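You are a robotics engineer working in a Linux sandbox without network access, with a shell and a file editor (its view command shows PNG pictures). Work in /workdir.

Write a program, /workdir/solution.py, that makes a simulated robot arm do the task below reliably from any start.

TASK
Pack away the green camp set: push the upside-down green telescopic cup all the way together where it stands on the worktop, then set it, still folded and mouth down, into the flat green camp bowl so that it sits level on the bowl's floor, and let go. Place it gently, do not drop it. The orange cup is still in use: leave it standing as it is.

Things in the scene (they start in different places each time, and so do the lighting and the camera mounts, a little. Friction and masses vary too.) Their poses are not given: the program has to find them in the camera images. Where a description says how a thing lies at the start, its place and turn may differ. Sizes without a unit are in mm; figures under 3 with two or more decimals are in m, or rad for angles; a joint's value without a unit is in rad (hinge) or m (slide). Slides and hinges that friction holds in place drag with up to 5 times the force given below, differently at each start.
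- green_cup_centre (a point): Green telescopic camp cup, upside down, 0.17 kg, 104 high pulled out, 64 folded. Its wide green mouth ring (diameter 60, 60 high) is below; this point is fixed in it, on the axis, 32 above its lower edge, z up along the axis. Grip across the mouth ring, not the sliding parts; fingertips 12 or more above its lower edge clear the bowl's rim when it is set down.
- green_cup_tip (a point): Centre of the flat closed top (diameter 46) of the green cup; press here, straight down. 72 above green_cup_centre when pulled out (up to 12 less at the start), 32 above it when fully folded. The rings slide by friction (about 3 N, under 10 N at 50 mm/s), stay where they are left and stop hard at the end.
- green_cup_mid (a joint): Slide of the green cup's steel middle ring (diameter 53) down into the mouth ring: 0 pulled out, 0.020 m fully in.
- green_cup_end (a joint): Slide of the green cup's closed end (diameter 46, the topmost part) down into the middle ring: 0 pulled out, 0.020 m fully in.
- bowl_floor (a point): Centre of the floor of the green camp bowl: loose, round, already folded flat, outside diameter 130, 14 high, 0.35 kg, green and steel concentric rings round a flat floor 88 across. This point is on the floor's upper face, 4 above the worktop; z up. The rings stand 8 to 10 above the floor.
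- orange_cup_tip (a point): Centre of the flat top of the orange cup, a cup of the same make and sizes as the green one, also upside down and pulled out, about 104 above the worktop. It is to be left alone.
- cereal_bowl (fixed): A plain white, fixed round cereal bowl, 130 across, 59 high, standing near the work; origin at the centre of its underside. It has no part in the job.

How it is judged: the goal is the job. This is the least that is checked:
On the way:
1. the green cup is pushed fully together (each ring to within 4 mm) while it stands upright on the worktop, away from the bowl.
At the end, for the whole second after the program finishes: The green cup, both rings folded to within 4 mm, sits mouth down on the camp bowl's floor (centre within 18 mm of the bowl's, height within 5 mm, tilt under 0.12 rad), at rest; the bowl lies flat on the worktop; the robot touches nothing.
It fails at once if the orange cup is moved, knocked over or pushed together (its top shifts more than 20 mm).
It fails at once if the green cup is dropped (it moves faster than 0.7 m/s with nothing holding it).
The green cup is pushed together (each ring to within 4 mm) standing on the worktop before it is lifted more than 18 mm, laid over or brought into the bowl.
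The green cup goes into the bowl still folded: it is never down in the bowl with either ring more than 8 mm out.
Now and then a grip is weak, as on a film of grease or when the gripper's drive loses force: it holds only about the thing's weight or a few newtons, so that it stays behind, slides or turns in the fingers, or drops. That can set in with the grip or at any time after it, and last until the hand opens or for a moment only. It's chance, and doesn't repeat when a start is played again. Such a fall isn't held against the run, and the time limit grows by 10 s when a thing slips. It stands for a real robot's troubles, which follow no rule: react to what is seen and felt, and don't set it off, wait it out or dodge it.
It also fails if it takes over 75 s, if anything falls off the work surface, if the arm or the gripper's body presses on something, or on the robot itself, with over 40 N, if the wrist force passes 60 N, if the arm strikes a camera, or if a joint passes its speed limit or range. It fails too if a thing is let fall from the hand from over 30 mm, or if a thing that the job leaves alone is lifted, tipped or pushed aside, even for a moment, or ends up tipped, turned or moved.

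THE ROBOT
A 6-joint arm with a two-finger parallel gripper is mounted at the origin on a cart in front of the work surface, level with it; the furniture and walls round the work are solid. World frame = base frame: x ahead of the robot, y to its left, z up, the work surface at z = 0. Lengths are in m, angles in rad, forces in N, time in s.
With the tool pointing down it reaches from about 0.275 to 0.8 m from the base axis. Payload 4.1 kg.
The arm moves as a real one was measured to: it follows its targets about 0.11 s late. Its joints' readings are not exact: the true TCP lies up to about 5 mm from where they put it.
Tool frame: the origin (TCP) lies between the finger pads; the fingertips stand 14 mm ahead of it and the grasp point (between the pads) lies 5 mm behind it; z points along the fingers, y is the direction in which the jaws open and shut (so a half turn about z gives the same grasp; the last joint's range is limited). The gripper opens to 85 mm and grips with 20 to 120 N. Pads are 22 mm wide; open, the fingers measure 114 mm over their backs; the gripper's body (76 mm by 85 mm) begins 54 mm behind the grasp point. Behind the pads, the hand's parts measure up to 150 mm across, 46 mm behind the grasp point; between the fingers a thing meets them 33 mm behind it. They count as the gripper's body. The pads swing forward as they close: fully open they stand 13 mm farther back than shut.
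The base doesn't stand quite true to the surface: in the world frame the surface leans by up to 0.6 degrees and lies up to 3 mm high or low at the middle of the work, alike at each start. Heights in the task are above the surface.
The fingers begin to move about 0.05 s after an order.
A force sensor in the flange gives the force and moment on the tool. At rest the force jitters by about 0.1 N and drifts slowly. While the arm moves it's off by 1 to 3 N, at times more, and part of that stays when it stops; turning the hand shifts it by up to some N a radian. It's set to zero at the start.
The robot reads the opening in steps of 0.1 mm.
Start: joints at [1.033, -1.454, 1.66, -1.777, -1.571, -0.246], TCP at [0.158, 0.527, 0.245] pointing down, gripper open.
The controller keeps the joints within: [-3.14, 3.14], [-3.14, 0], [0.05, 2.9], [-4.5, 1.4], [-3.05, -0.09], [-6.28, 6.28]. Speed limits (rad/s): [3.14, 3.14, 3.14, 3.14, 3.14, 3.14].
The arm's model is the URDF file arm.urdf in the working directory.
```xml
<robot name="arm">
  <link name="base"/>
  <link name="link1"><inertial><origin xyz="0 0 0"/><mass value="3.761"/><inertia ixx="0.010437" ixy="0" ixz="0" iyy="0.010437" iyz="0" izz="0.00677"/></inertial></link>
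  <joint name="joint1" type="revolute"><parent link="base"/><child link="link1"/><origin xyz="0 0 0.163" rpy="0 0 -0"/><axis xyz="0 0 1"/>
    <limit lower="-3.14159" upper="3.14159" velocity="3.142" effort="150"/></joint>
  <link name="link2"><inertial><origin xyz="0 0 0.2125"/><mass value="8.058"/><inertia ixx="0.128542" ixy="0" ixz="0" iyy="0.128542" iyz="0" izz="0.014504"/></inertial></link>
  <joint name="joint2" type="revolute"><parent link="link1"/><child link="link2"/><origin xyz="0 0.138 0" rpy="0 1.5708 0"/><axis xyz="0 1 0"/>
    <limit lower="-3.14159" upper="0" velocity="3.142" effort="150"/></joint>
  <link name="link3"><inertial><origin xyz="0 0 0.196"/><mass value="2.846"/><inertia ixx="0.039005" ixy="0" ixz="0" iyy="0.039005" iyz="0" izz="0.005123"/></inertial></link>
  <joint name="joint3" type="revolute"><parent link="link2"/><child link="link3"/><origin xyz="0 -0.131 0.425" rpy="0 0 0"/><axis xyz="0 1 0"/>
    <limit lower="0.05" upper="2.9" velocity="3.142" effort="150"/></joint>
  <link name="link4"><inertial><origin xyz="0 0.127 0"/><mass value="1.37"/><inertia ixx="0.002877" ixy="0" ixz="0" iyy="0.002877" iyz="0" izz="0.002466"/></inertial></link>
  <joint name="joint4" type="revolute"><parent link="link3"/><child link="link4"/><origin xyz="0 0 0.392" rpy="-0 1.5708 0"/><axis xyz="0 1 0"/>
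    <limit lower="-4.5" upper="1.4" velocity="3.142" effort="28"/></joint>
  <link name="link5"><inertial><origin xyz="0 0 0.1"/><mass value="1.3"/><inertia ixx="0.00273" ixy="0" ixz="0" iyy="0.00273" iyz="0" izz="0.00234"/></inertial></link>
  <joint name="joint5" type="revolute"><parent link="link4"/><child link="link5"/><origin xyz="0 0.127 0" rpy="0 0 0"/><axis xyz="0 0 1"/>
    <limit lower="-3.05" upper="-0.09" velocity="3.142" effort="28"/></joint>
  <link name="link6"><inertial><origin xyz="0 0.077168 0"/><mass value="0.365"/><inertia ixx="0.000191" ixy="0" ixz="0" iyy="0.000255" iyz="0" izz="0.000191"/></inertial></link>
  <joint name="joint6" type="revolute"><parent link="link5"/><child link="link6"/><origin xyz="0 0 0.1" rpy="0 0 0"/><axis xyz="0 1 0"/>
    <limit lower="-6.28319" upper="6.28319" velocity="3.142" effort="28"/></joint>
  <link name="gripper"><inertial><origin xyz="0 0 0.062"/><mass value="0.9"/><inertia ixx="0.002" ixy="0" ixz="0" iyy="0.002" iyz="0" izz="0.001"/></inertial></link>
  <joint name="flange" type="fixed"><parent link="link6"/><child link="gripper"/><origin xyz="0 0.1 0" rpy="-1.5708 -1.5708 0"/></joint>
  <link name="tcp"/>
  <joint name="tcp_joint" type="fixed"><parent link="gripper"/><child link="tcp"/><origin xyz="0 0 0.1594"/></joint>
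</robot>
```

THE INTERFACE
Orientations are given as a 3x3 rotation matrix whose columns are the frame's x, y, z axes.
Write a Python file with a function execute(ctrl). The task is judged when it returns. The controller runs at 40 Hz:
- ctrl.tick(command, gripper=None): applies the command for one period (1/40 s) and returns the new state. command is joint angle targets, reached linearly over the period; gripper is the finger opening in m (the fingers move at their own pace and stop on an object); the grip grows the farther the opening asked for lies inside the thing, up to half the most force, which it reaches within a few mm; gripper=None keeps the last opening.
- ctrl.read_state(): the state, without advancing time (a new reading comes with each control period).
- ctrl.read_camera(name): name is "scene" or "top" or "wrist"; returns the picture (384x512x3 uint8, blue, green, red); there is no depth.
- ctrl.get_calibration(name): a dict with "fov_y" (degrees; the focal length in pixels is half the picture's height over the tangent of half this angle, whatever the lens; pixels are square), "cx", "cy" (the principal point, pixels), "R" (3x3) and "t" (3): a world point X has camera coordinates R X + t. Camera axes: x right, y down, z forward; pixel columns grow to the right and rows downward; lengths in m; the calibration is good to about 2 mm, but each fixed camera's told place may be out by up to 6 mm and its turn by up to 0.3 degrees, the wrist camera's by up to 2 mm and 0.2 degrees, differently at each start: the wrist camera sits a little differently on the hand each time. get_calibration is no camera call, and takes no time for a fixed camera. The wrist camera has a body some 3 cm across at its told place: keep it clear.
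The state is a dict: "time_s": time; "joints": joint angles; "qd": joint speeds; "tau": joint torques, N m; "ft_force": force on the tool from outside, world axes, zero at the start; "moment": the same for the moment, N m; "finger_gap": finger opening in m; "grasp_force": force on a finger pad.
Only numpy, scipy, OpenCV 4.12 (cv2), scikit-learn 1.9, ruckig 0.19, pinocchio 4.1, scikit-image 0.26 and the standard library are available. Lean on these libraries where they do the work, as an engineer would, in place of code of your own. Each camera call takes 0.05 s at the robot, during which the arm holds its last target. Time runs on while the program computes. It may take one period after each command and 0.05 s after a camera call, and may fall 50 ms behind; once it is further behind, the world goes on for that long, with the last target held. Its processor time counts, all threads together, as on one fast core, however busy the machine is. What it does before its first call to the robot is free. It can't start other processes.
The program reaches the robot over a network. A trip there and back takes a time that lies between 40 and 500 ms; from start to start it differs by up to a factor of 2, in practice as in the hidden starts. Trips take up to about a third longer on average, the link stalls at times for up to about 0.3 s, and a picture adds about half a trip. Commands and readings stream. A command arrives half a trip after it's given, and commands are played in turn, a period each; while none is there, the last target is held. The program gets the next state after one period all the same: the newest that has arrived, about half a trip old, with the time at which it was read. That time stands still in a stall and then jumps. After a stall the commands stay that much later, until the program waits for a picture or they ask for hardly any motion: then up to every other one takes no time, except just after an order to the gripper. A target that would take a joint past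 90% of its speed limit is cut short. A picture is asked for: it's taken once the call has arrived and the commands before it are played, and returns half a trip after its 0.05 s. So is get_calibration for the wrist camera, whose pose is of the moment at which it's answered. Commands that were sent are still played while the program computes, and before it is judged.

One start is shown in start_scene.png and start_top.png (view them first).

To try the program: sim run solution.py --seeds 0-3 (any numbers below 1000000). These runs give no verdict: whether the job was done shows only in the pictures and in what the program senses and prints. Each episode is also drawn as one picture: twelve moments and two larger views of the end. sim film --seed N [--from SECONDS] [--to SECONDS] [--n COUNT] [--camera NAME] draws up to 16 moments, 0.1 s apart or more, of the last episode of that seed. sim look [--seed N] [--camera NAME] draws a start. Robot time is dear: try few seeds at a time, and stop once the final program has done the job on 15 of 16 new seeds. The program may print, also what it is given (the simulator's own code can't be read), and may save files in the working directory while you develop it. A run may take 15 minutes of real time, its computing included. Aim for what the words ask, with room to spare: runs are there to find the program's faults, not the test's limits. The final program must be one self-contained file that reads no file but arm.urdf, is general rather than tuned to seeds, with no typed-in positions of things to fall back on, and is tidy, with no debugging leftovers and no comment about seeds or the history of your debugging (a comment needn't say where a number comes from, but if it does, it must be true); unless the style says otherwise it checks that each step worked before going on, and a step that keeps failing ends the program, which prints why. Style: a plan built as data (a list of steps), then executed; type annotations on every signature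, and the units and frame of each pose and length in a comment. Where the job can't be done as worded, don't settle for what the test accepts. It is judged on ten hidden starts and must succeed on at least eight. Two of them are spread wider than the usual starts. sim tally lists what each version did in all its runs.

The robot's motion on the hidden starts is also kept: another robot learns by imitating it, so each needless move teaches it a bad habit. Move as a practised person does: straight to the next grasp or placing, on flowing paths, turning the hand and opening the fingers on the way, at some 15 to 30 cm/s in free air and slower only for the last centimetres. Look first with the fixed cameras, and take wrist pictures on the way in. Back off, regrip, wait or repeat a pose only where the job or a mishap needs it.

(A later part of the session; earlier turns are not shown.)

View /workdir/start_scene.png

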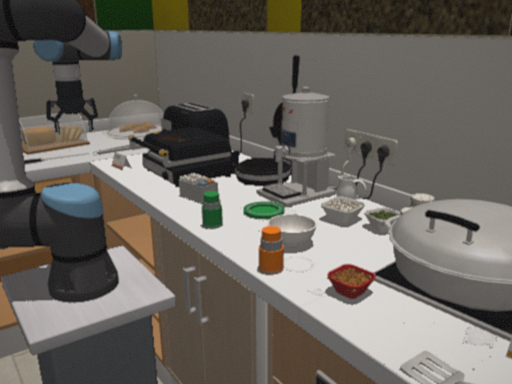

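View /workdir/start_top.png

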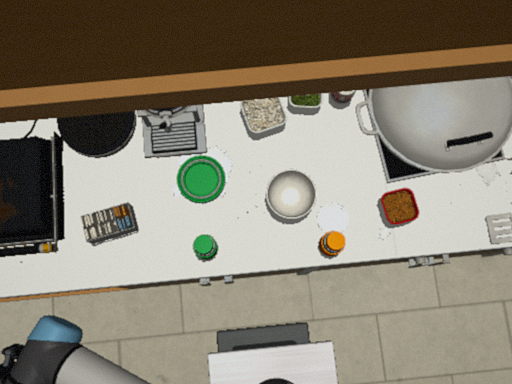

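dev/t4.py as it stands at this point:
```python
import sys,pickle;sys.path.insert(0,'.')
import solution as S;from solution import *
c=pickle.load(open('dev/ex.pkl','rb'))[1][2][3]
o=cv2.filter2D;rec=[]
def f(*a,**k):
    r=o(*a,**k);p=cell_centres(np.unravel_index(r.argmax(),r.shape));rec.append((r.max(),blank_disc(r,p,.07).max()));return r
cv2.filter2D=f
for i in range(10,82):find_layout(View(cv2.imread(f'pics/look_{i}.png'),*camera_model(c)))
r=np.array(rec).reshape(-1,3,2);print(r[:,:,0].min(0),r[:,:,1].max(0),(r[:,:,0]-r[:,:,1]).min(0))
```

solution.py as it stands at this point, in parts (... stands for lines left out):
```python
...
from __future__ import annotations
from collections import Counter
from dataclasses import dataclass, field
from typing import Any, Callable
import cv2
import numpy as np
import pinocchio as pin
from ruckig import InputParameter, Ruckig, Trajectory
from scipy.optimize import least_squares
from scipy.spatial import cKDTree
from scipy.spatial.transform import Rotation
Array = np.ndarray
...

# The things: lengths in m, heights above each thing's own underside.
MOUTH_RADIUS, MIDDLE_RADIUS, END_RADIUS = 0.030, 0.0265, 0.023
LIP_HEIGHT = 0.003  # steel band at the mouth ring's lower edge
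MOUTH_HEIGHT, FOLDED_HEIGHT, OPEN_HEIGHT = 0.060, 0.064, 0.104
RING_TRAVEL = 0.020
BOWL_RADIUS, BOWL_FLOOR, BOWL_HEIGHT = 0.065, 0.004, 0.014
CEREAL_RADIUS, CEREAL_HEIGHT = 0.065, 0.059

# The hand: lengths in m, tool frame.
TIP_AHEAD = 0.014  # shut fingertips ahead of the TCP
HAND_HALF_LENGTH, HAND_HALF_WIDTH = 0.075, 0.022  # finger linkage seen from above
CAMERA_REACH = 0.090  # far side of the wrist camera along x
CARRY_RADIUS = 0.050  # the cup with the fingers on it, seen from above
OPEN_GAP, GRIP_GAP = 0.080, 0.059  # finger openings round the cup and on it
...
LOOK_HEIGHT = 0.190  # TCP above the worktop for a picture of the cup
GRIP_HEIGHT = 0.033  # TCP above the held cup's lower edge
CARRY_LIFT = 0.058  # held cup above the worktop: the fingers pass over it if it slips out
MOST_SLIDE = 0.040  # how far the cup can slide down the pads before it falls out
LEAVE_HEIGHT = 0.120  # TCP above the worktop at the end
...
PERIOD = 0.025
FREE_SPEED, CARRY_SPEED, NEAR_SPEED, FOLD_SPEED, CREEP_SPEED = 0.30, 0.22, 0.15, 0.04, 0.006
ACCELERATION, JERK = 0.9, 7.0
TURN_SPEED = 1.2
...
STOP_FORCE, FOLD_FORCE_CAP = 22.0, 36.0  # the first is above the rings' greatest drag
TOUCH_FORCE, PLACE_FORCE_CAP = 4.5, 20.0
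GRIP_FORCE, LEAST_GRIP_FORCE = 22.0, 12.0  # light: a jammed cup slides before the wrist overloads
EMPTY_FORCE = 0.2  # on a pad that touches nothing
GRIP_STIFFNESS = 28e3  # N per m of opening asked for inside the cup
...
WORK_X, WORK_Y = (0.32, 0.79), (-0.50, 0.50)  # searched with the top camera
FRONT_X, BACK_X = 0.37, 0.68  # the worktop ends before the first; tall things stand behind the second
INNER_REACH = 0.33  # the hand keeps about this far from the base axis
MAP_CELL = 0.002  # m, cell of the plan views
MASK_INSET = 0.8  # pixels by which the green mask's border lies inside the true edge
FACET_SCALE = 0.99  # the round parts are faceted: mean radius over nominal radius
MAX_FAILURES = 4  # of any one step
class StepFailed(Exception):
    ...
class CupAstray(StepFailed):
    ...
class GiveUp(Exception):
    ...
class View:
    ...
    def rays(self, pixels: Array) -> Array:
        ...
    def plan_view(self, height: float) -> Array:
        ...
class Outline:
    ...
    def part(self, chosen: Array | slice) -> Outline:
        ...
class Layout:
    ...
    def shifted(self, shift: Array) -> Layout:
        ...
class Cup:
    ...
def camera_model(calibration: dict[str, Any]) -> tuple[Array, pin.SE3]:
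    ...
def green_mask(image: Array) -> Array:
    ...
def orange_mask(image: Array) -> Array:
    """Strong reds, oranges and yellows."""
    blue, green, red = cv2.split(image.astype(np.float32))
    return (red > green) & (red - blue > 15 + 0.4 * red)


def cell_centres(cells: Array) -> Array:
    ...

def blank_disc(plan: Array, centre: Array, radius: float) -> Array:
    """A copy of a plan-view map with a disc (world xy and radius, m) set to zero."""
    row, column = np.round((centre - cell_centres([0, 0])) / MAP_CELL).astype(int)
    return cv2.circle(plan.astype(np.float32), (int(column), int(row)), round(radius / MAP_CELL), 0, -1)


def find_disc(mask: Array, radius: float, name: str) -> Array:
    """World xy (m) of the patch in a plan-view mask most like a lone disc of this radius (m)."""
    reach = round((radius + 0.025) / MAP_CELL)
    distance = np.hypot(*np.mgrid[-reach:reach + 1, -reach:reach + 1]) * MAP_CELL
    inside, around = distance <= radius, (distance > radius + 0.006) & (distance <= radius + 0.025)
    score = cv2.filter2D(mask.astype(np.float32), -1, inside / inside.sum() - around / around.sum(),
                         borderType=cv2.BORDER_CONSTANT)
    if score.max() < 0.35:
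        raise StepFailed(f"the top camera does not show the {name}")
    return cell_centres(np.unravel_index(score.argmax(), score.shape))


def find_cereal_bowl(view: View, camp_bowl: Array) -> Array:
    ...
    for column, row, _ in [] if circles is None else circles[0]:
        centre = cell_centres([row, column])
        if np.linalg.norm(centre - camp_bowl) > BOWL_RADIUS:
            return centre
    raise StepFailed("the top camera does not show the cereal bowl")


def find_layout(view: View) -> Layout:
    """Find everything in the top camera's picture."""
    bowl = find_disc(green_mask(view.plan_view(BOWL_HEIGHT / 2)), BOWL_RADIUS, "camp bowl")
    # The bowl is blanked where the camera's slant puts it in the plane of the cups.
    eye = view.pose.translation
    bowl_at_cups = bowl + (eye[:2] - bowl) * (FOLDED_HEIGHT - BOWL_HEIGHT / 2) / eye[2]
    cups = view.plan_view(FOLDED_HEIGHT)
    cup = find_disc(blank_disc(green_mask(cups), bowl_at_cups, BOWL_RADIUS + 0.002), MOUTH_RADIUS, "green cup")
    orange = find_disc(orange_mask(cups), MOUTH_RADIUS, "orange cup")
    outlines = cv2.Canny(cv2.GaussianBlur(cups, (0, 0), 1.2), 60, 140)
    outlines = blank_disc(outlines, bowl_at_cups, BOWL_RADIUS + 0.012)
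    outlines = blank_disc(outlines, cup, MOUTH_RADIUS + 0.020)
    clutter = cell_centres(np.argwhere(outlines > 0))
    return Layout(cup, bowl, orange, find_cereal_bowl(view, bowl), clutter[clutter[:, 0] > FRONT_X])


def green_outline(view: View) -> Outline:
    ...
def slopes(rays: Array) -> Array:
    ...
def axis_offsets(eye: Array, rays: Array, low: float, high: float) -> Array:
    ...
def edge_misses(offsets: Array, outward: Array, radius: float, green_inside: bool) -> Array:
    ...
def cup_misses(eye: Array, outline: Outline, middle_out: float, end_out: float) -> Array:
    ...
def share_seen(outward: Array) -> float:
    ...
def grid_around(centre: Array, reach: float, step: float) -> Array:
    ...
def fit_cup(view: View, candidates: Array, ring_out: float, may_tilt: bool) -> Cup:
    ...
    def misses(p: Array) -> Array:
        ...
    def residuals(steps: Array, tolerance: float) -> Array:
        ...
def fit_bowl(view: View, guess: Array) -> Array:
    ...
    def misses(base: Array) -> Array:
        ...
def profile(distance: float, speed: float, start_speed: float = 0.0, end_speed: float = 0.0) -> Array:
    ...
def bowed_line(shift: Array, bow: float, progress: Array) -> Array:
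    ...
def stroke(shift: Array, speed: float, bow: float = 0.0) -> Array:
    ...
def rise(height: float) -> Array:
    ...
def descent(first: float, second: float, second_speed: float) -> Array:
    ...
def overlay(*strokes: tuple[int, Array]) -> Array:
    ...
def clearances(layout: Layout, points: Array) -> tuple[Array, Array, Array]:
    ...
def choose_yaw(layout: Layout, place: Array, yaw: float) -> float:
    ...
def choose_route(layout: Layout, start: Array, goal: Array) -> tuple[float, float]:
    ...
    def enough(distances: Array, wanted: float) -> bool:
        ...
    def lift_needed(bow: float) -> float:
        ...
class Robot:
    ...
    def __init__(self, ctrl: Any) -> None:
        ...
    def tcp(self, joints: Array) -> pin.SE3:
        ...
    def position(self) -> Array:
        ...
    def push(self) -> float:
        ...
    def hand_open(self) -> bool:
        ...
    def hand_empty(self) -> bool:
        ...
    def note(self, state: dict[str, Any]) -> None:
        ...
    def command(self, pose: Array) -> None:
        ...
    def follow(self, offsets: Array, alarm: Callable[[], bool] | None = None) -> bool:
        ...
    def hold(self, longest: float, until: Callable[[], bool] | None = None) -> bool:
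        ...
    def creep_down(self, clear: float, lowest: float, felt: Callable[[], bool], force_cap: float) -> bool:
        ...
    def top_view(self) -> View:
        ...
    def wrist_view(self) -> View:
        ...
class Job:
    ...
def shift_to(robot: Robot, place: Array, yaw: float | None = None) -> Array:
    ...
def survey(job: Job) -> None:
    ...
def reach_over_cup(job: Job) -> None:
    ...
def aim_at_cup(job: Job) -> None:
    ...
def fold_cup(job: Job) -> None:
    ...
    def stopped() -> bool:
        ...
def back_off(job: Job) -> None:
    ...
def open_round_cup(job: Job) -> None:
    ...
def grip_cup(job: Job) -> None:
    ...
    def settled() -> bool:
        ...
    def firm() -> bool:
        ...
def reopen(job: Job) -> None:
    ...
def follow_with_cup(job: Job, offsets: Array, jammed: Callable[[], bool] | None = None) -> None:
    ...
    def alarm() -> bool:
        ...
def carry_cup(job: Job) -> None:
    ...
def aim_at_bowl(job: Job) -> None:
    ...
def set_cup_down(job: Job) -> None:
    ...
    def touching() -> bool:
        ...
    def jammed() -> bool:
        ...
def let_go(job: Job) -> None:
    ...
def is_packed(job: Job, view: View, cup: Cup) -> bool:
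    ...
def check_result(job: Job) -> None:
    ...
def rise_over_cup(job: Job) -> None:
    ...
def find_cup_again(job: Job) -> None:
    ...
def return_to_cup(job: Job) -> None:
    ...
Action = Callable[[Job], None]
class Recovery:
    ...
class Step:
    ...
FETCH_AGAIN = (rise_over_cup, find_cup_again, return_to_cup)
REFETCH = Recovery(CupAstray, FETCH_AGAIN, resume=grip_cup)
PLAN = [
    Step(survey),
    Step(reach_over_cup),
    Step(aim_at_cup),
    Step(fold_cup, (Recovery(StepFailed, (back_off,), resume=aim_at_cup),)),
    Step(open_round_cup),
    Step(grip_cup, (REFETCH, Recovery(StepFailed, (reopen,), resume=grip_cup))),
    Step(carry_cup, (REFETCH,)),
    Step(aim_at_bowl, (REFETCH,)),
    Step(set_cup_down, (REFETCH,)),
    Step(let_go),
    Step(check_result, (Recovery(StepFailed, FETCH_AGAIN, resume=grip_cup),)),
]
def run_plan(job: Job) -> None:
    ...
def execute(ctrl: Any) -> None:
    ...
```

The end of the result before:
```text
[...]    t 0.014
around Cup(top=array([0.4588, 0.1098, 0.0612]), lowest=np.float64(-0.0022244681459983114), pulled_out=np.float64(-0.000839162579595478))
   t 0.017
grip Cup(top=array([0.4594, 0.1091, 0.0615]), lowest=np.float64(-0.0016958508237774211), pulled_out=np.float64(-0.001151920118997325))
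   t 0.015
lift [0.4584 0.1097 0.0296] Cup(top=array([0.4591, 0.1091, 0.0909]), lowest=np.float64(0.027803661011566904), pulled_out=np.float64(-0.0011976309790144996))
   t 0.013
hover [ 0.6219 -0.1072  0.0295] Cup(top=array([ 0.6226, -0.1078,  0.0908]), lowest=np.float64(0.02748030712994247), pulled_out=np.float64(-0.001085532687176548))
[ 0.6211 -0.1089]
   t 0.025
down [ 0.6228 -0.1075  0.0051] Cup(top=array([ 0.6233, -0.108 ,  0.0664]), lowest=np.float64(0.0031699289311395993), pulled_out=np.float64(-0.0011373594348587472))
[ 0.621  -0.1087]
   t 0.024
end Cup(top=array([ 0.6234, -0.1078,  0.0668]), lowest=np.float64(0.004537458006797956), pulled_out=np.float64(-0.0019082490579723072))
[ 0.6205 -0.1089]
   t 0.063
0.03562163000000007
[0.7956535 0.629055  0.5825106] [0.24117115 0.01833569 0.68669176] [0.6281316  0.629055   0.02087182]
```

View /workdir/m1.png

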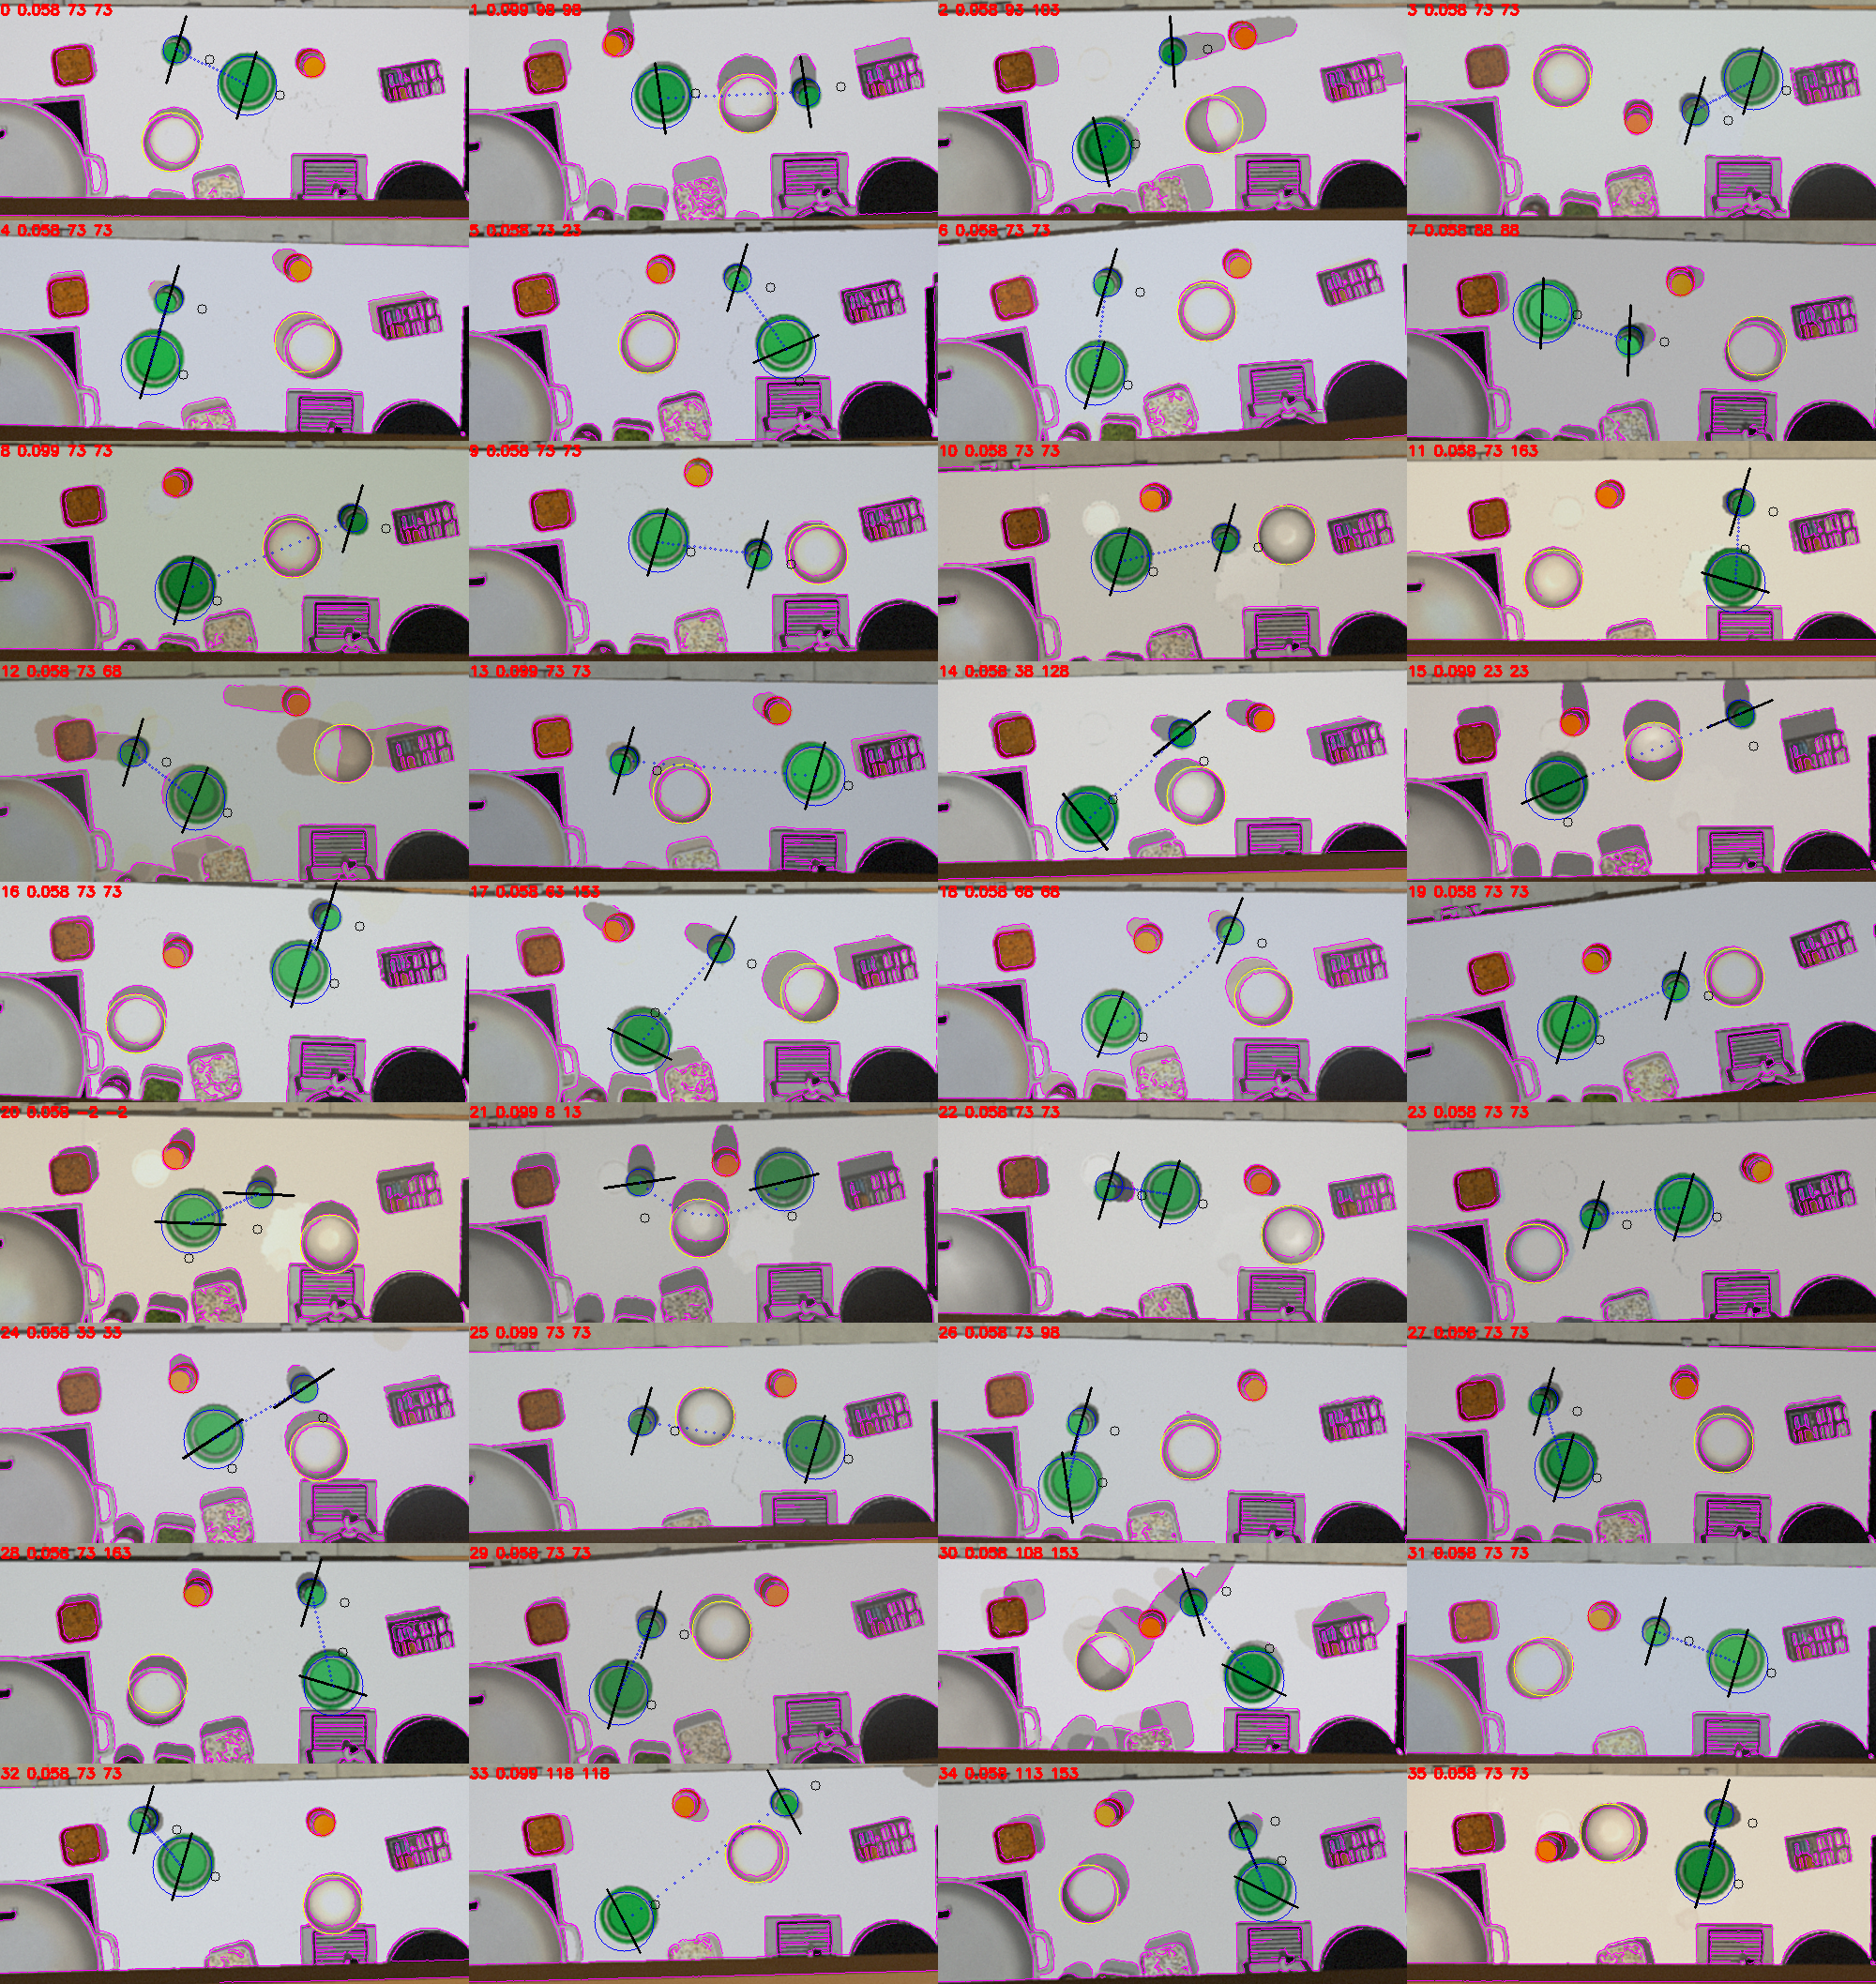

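```bash
cd /workdir; python - <<'E'
s=open('solution.py').read()
def R(a,b):
    global s
    assert s.count(a)==1,a
    s=s.replace(a,b)
def between(a,b,new):
    global s
    i=s.index(a);j=s.index(b,i) if b else len(s);s=s[:i]+new+s[j:]
between('def find_disc','def find_layout','''def kernel_cells(radius: float) -> Array:
    """Offsets (row + i column, m) of the cells of a square plan-view kernel reaching radius (m)."""
    reach = round(radius / MAP_CELL)
    rows, columns = np.mgrid[-reach:reach + 1, -reach:reach + 1] * MAP_CELL
    return rows + 1j * columns


def best_place(score: Array, least: float, name: str) -> Array:
    """World xy (m) of a plan-view score's peak, which must reach least."""
    if score.max() < least:
        raise StepFailed(f"the top camera does not show the {name}")
    return cell_centres(np.unravel_index(score.argmax(), score.shape))


def find_disc(mask: Array, radius: float, name: str) -> Array:
    """World xy (m) of the patch in a plan-view mask most like a lone disc of this radius (m)."""
    distance = np.abs(kernel_cells(radius + 0.025))
    inside, around = distance <= radius, (distance > radius + 0.010) & (distance <= radius + 0.025)
    kernel = inside / inside.sum() - 2 * around / around.sum()
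    return best_place(cv2.filter2D(mask.astype(np.float32), -1, kernel), 0.3, name)


def find_cereal_bowl(view: View, camp_bowl: Array) -> Array:
    """World xy (m) of the most complete circle of its size, other than the camp bowl (world xy, m)."""
    grey = cv2.GaussianBlur(view.plan_view(CEREAL_HEIGHT).mean(axis=2), (0, 0), 0.8)
    down, across = np.gradient(grey)
    gradient = down + 1j * across
    edges = gradient ** 2 / (np.abs(gradient) ** 2 + 9)  # faint or strong, light or dark side alike
    cells = kernel_cells(CEREAL_RADIUS + 0.004)
    ring = np.abs(np.abs(cells) - CEREAL_RADIUS) < 0.003
    kernel = ring * np.exp(2j * np.angle(cells)) / ring.sum()
    score = cv2.filter2D(edges.real, -1, kernel.real) + cv2.filter2D(edges.imag, -1, kernel.imag)
    return best_place(blank_disc(score, camp_bowl, BOWL_RADIUS), 0.3, "cereal bowl")


''')
open('solution.py','w').write(s)
E
cat > dev/t4.py <<'E'
import sys,pickle;sys.path.insert(0,'.')
import solution as S;from solution import *
c=pickle.load(open('dev/ex.pkl','rb'))[1][2][3]
o=S.best_place;rec=[]
def f(r,*a):
    p=o(r,*a);rec.append((r.max(),blank_disc(r,p,.07).max()));return p
S.best_place=f;out=[]
for i in range(10,82):
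    v=View(cv2.imread(f'pics/look_{i}.png'),*camera_model(c));L=find_layout(v)
    im=cv2.resize(v.plan_view(.059),None,fx=2,fy=2);P=((L.cereal-cell_centres([0,0]))/MAP_CELL*2+.5).astype(int)
    cv2.circle(im,(int(P[1]),int(P[0])),65,(0,0,255));out.append(cv2.getRectSubPix(im,(170,170),(float(P[1]),float(P[0]))))
cv2.imwrite('m1.png',np.vstack([np.hstack(out[i:i+9]) for i in range(0,72,9)]))
r=np.array(rec).reshape(-1,4,2);print(r[:,:,0].min(0),r[:,:,1].max(0),(r[:,:,0]-r[:,:,1]).min(0))
E
python dev/t4.py
```

View /workdir/m1.png

```text
[0.7956535  0.629055   0.5825106  0.58756924] [0.24117115 0.03102962 0.5592938  0.4851176 ] [0.6281316  0.629055   0.16901317 0.18845057]
```

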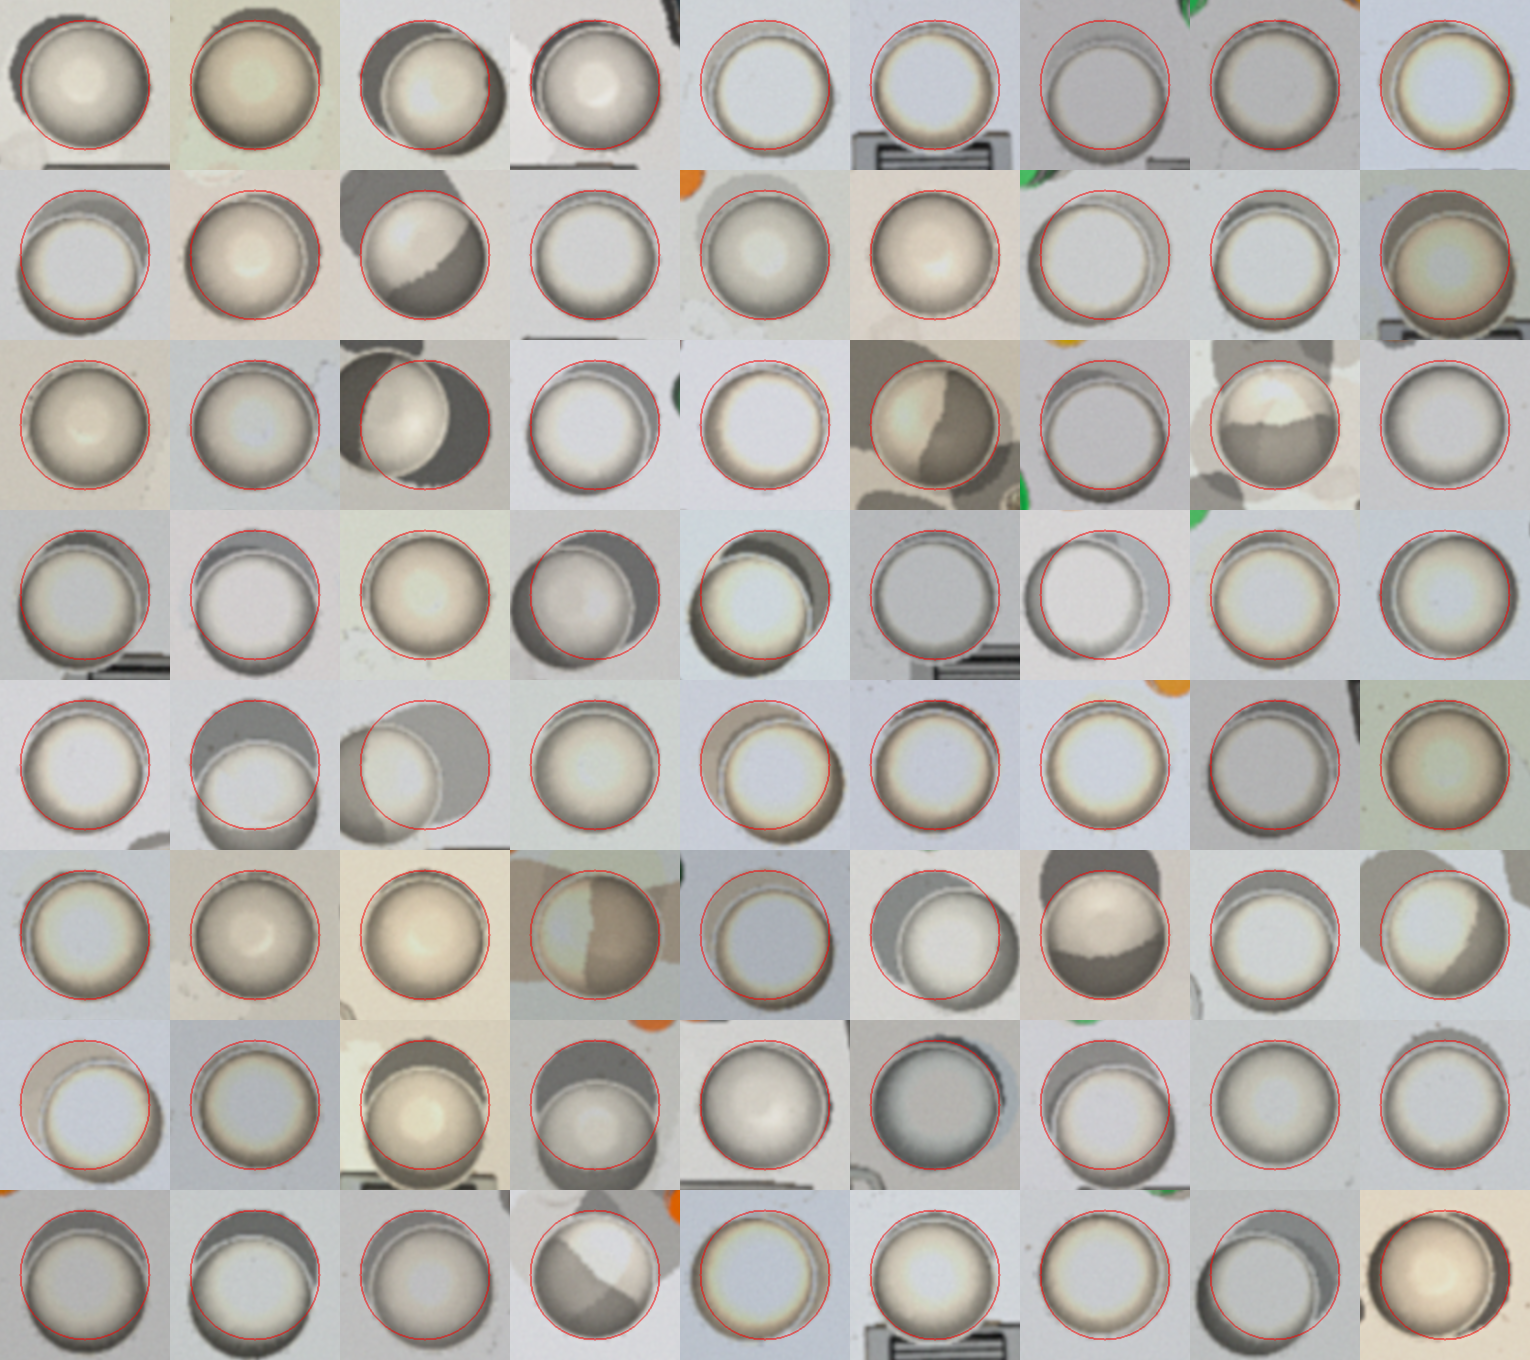

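```bash
cd /workdir; python - <<'E'
s=open('solution.py').read()
def between(a,b,new):
    global s
    i=s.index(a);j=s.index(b,i) if b else len(s);s=s[:i]+new+s[j:]
between('def find_cereal_bowl','def find_layout','''def find_cereal_bowl(view: View, camp_bowl: Array) -> Array:
    """World xy (m) of the cereal bowl, found away from the camp bowl (world xy, m).

    Its shaded inner wall brightens into the rim all the way round, which no shadow's edge does.
    """
    down, across = np.gradient(cv2.GaussianBlur(view.plan_view(CEREAL_HEIGHT).mean(axis=2), (0, 0), 0.6))
    strength = np.hypot(down, across) + 3  # faint and strong edges count nearly alike
    cells = kernel_cells(CEREAL_RADIUS)
    ring = np.abs(np.abs(cells) - (CEREAL_RADIUS - CEREAL_RIM)) < MAP_CELL
    kernel = ring * np.exp(1j * np.angle(cells)) / ring.sum()
    score = cv2.filter2D(down / strength, -1, kernel.real) + cv2.filter2D(across / strength, -1, kernel.imag)
    return best_place(blank_disc(score, camp_bowl, BOWL_RADIUS), 0.2, "cereal bowl")


''')
s=s.replace("CEREAL_RADIUS, CEREAL_HEIGHT = 0.065, 0.059","CEREAL_RADIUS, CEREAL_HEIGHT, CEREAL_RIM = 0.065, 0.059, 0.005")
s=s.replace('''    """Strong reds, oranges and yellows."""
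    blue, green, red = cv2.split(image.astype(np.float32))
    return (red > green) & (red - blue > 15 + 0.4 * red)''','''    """Strong reds, oranges and yellows."""
    blue, green, red = cv2.split(image.astype(np.float32))
    return (red > green) & (red - blue > 8 + 0.3 * red)''')
open('solution.py','w').write(s)
E
python dev/t4.py
```

View /workdir/m1.png

```text
[0.7956535  0.629055   0.70098734 0.49746856] [0.24117115 0.03102962 0.4098605  0.5384772 ] [0.6281316  0.629055   0.39741588 0.03486821]
```

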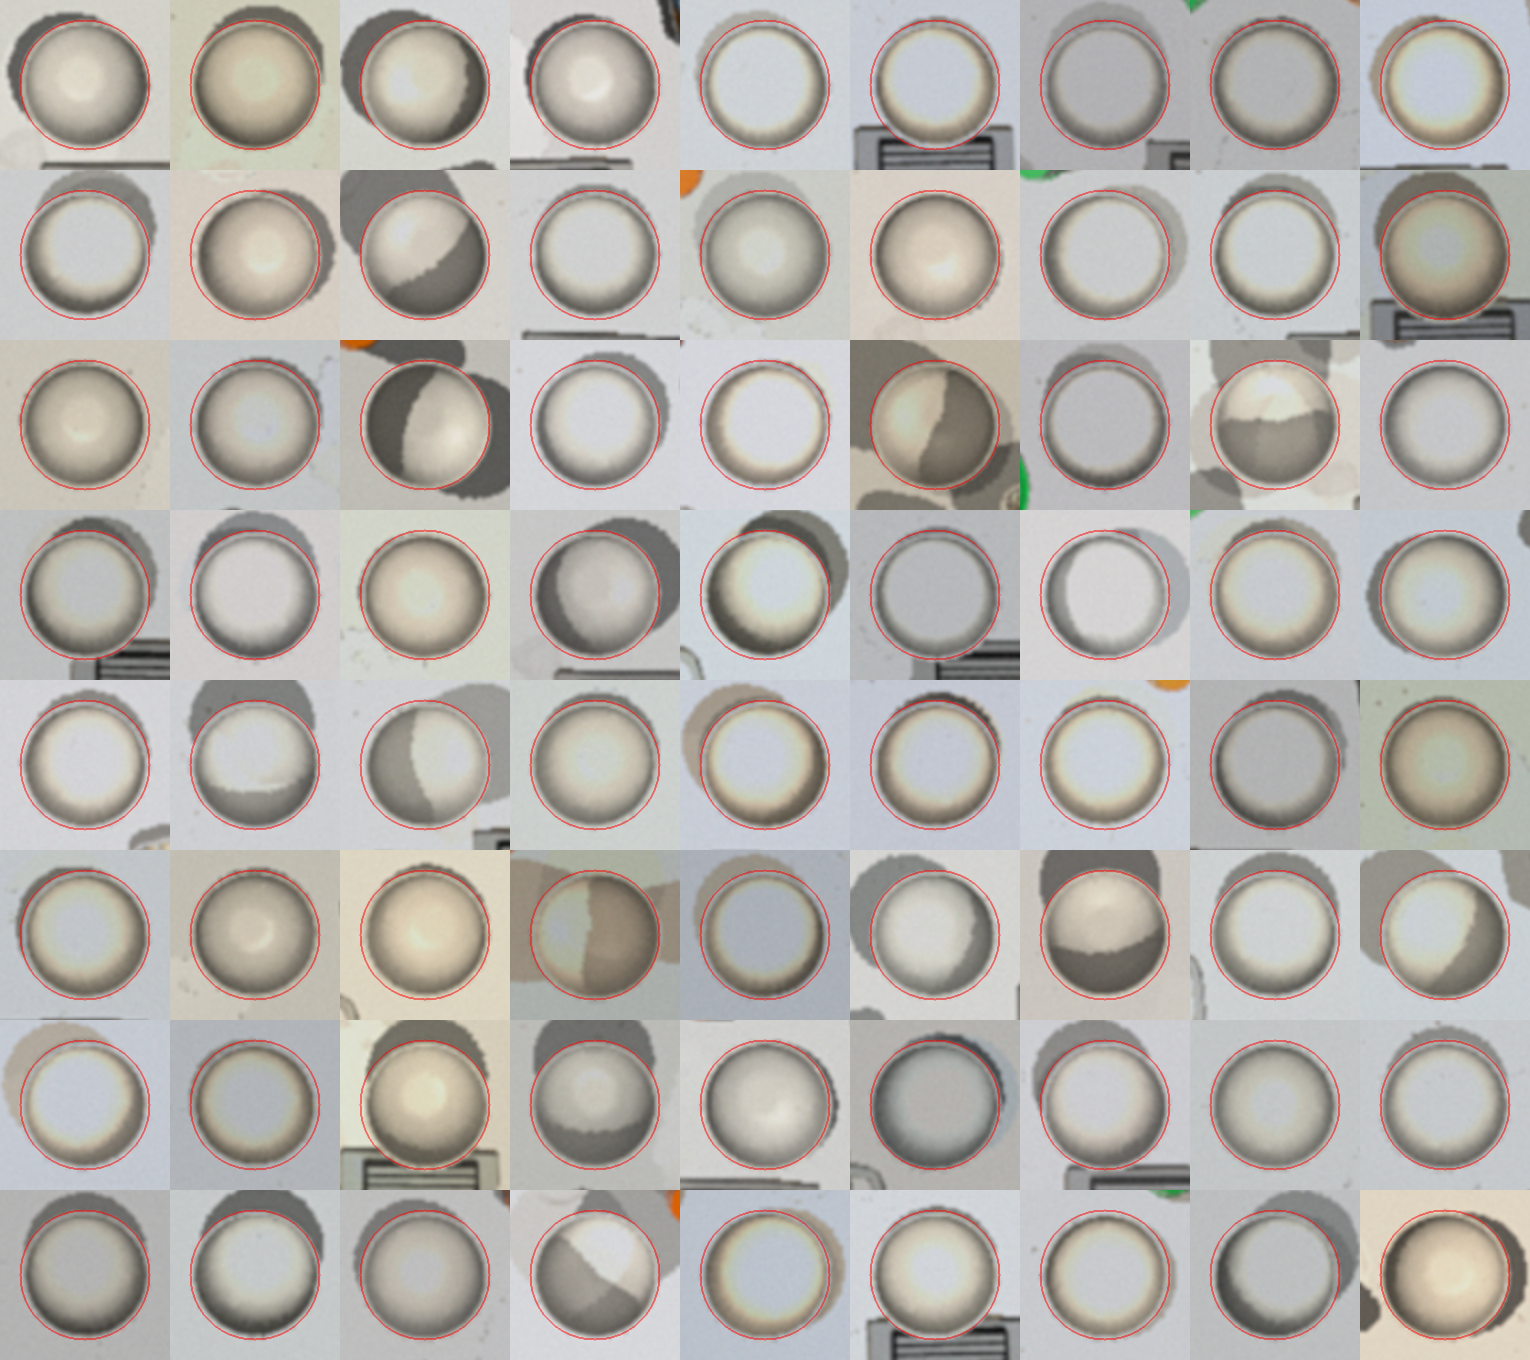

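```bash
cd /workdir; cat > dev/t5.py <<'E'
import sys,pickle;sys.path.insert(0,'.')
import solution as S;from solution import *
c=pickle.load(open('dev/ex.pkl','rb'))[1][2][3]
o=S.best_place;rec=[]
def f(r,l,n):
    p=o(r,l,n);b=blank_disc(r,p,.07)
    if n=='cereal bowl':rec.append((r.max()-b.max(),r.max(),b.max(),*o(b,0,'')))
    return p
S.best_place=f
for i in range(10,82):find_layout(View(cv2.imread(f'pics/look_{i}.png'),*camera_model(c)))
print(np.round(sorted(rec)[:10],2))
E
python dev/t5.py
```

```text
[[ 0.03  0.52  0.48  0.75 -0.01]
 [ 0.05  0.51  0.46  0.63 -0.2 ]
 [ 0.09  0.59  0.51  0.5   0.36]
 [ 0.09  0.56  0.47  0.74 -0.04]
 [ 0.11  0.5   0.39  0.61 -0.39]
 [ 0.14  0.57  0.43  0.49 -0.36]
 [ 0.15  0.58  0.43  0.49 -0.32]
 [ 0.15  0.56  0.41  0.5   0.15]
 [ 0.17  0.58  0.41  0.47 -0.33]
 [ 0.18  0.57  0.4   0.78 -0.03]]
```

```bash
cd /workdir; python - <<'E'
s=open('solution.py').read()
s=s.replace('''    ring = np.abs(np.abs(cells) - (CEREAL_RADIUS - CEREAL_RIM)) < MAP_CELL
    kernel = ring * np.exp(1j * np.angle(cells)) / ring.sum()
''','''    past_wall = np.abs(cells) - (CEREAL_RADIUS - CEREAL_RIM)
    rim, wall = np.abs(past_wall) < MAP_CELL, np.abs(past_wall + 0.014) < 0.010
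    kernel = (rim / rim.sum() - wall / wall.sum()) * np.exp(1j * np.angle(cells))
''').replace("Its shaded inner wall brightens into the rim all the way round, which no shadow's edge does.","Its inner wall darkens outwards, then brightens into the rim all the way round; shadows do not.")
open('solution.py','w').write(s)
E
python dev/t5.py; python dev/t4.py
cat > dev/fault.py <<'E'

_MODES=__MODES__
_st={}
def FAULT(L,q,g):
    # fingers are held just off the cup for a while, starting some periods after the grip order
    if 'm' not in _st:
        import os
        for i,m in enumerate(_MODES):
            try: os.close(os.open(f'/workdir/dev/logs/lock{i}',os.O_CREAT|os.O_EXCL)); _st['m']=m; break
            except FileExistsError: pass
        _st['t']=None; _st['pics']=0; print('FAULT',_st['m'])
    ref,start,n=_st['m']
    if _st['t'] is None and g is not None and 0.05<g<0.06:
        z=_m.tcp(q)[2]
        _st.setdefault('z0',z)
        if ref=='grip' or (ref=='lift' and z>_st['z0']+0.0002) or (ref=='hover' and len(L.pics)>=3): _st['t']=0
    if _st['t'] is not None:
        _st['t']+=1
        if start<=_st['t']<start+n and g<0.06: return 0.0603
    return g
class _m:
    model=pin.buildModelFromUrdf('arm.urdf'); data=model.createData()
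    @staticmethod
    def tcp(q):
        pin.framesForwardKinematics(_m.model,_m.data,np.array(q)); return _m.data.oMf[_m.model.getFrameId('tcp')].translation.copy()
E
rm -f dev/logs/lock*; (cat solution.py dev/wrap.py; sed "s/__MODES__/[('lift',1,26),('lift',32,10),('lift',30,2),('hover',1,2)]/" dev/fault.py) > dev/runf.py; sim run dev/runf.py --seeds 5-8
```

```text
[[ 0.37  1.    0.64  0.75 -0.01]
 [ 0.43  0.93  0.5   0.63 -0.2 ]
 [ 0.55  1.09  0.54  0.74 -0.04]
 [ 0.56  1.03  0.47  0.53  0.05]
 [ 0.57  1.01  0.44  0.52 -0.1 ]
 [ 0.57  0.97  0.4   0.5   0.15]
 [ 0.6   0.99  0.38  0.72  0.23]
 [ 0.61  0.99  0.38  0.73 -0.04]
 [ 0.61  1.14  0.53  0.76 -0.04]
 [ 0.63  1.14  0.51  0.76 -0.03]]
[0.7956535  0.629055   0.70098734 0.9281784 ] [0.24117115 0.03102962 0.4098605  0.63522285] [0.6281316  0.629055   0.39741588 0.36824936]
seed 5: ran (23.94 s, 0.17 s of it while the program computed)
  peaks (forces smoothed over 0.04 s; joint_speed as a share of its limit): {'wrist_N': 30.6, 'joint_speed': 0.27}
  printed:
      0.0 s: survey
      0.0 s: reach_over_cup
    FAULT ('lift', 32, 10)
      4.0 s: aim_at_cup
      cup's top at [ 0.5162 -0.2402  0.0923] m, pulled out by 0.0321 m
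      4.6 s: fold_cup
      hard stop -0.0012 m from the nominal folded height
      8.8 s: open_round_cup
     10.0 s: grip_cup
      grip 26.8 N at an opening of 0.0595 m
     10.6 s: carry_cup
      route bowed by 0.00 m, lifted by 0.058 m
      failed: the cup slipped out of the fingers
     12.3 s: rise_over_cup
     13.8 s: find_cup_again
      cup's top at [ 0.543  -0.1507  0.0616] m
     14.4 s: return_to_cup
     16.0 s: grip_cup
      grip 27.1 N at an opening of 0.0595 m
     16.6 s: carry_cup
      route bowed by 0.00 m, lifted by 0.058 m
     17.8 s: aim_at_bowl
      bowl at [ 0.6069 -0.0592] m; the cup hangs 0.0352 m below the TCP
     18.4 s: set_cup_down
      floor felt, -0.0010 m from the expected height
     20.8 s: let_go
     21.8 s: check_result
      cup's top 0.0020 m off the bowl's centre and 0.0649 m above the worktop, pulled out by -0.0040 m
    Done: the folded cup sits in the camp bowl.
    log 414283
seed 6: ran (16.7 s, 0.05 s of it while the program computed)
  peaks (forces smoothed over 0.04 s; joint_speed as a share of its limit): {'wrist_N': 30.46, 'joint_speed': 0.23}
  printed:
      0.0 s: survey
      0.0 s: reach_over_cup
    FAULT ('hover', 1, 2)
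      2.8 s: aim_at_cup
      cup's top at [0.5063 0.1765 0.095 ] m, pulled out by 0.0318 m
      3.3 s: fold_cup
      hard stop -0.0003 m from the nominal folded height
      7.0 s: open_round_cup
      8.2 s: grip_cup
      grip 27.0 N at an opening of 0.0595 m
      8.7 s: carry_cup
      route bowed by -0.03 m, lifted by 0.058 m
     10.7 s: aim_at_bowl
      bowl at [ 0.5416 -0.1074] m; the cup hangs 0.0336 m below the TCP
     11.3 s: set_cup_down
      floor felt, -0.0007 m from the expected height
     13.6 s: let_go
     14.6 s: check_result
      cup's top 0.0016 m off the bowl's centre and 0.0679 m above the worktop, pulled out by -0.0023 m
    Done: the folded cup sits in the camp bowl.
    log 129052
seed 7: ran (16.72 s, 0.11 s of it while the program computed)
  peaks (forces smoothed over 0.04 s; joint_speed as a share of its limit): {'wrist_N': 31.93, 'joint_speed': 0.25}
  printed:
      0.0 s: survey
      0.0 s: reach_over_cup
    FAULT ('lift', 30, 2)
      3.0 s: aim_at_cup
      cup's top at [0.4245 0.0231 0.0915] m, pulled out by 0.0320 m
      3.6 s: fold_cup
      hard stop -0.0016 m from the nominal folded height
      7.8 s: open_round_cup
      9.0 s: grip_cup
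      grip 26.6 N at an opening of 0.0595 m
      9.5 s: carry_cup
      route bowed by 0.00 m, lifted by 0.058 m
     11.4 s: aim_at_bowl
      bowl at [ 0.6329 -0.117 ] m; the cup hangs 0.0381 m below the TCP
     12.0 s: set_cup_down
      floor felt, +0.0007 m from the expected height
     13.7 s: let_go
     14.6 s: check_result
      cup's top 0.0015 m off the bowl's centre and 0.0675 m above the worktop, pulled out by -0.0020 m
    Done: the folded cup sits in the camp bowl.
    log 180697
seed 8: ran (21.93 s, 0.16 s of it while the program computed)
  peaks (forces smoothed over 0.04 s; joint_speed as a share of its limit): {'wrist_N': 32.01, 'joint_speed': 0.23}
  printed:
      0.0 s: survey
      0.0 s: reach_over_cup
    FAULT ('lift', 1, 26)
      2.5 s: aim_at_cup
      cup's top at [0.4083 0.1519 0.0938] m, pulled out by 0.0317 m
      3.0 s: fold_cup
      hard stop -0.0013 m from the nominal folded height
      6.9 s: open_round_cup
      8.1 s: grip_cup
      grip 26.5 N at an opening of 0.0595 m
      8.6 s: carry_cup
      route bowed by 0.00 m, lifted by 0.144 m
      failed: the cup slipped out of the fingers
      9.8 s: rise_over_cup
     10.7 s: find_cup_again
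      cup's top at [0.4078 0.1531 0.0621] m
     11.2 s: return_to_cup
     12.6 s: grip_cup
      grip 26.5 N at an opening of 0.0595 m
     13.1 s: carry_cup
      route bowed by 0.00 m, lifted by 0.144 m
     16.4 s: aim_at_bowl
      bowl at [ 0.5111 -0.2243] m; the cup hangs 0.0347 m below the TCP
     16.9 s: set_cup_down
      floor felt, -0.0011 m from the expected height
     19.0 s: let_go
     20.0 s: check_result
      cup's top 0.0002 m off the bowl's centre and 0.0650 m above the worktop, pulled out by -0.0040 m
    Done: the folded cup sits in the camp bowl.
    log 380993
seed 5 drawn, picture: /workdir/pics/film_10_5.png
seed 6 drawn, picture: /workdir/pics/film_10_6.png
seed 7 drawn, picture: /workdir/pics/film_10_7.png
seed 8 drawn, picture: /workdir/pics/film_10_8.png
4 run
```

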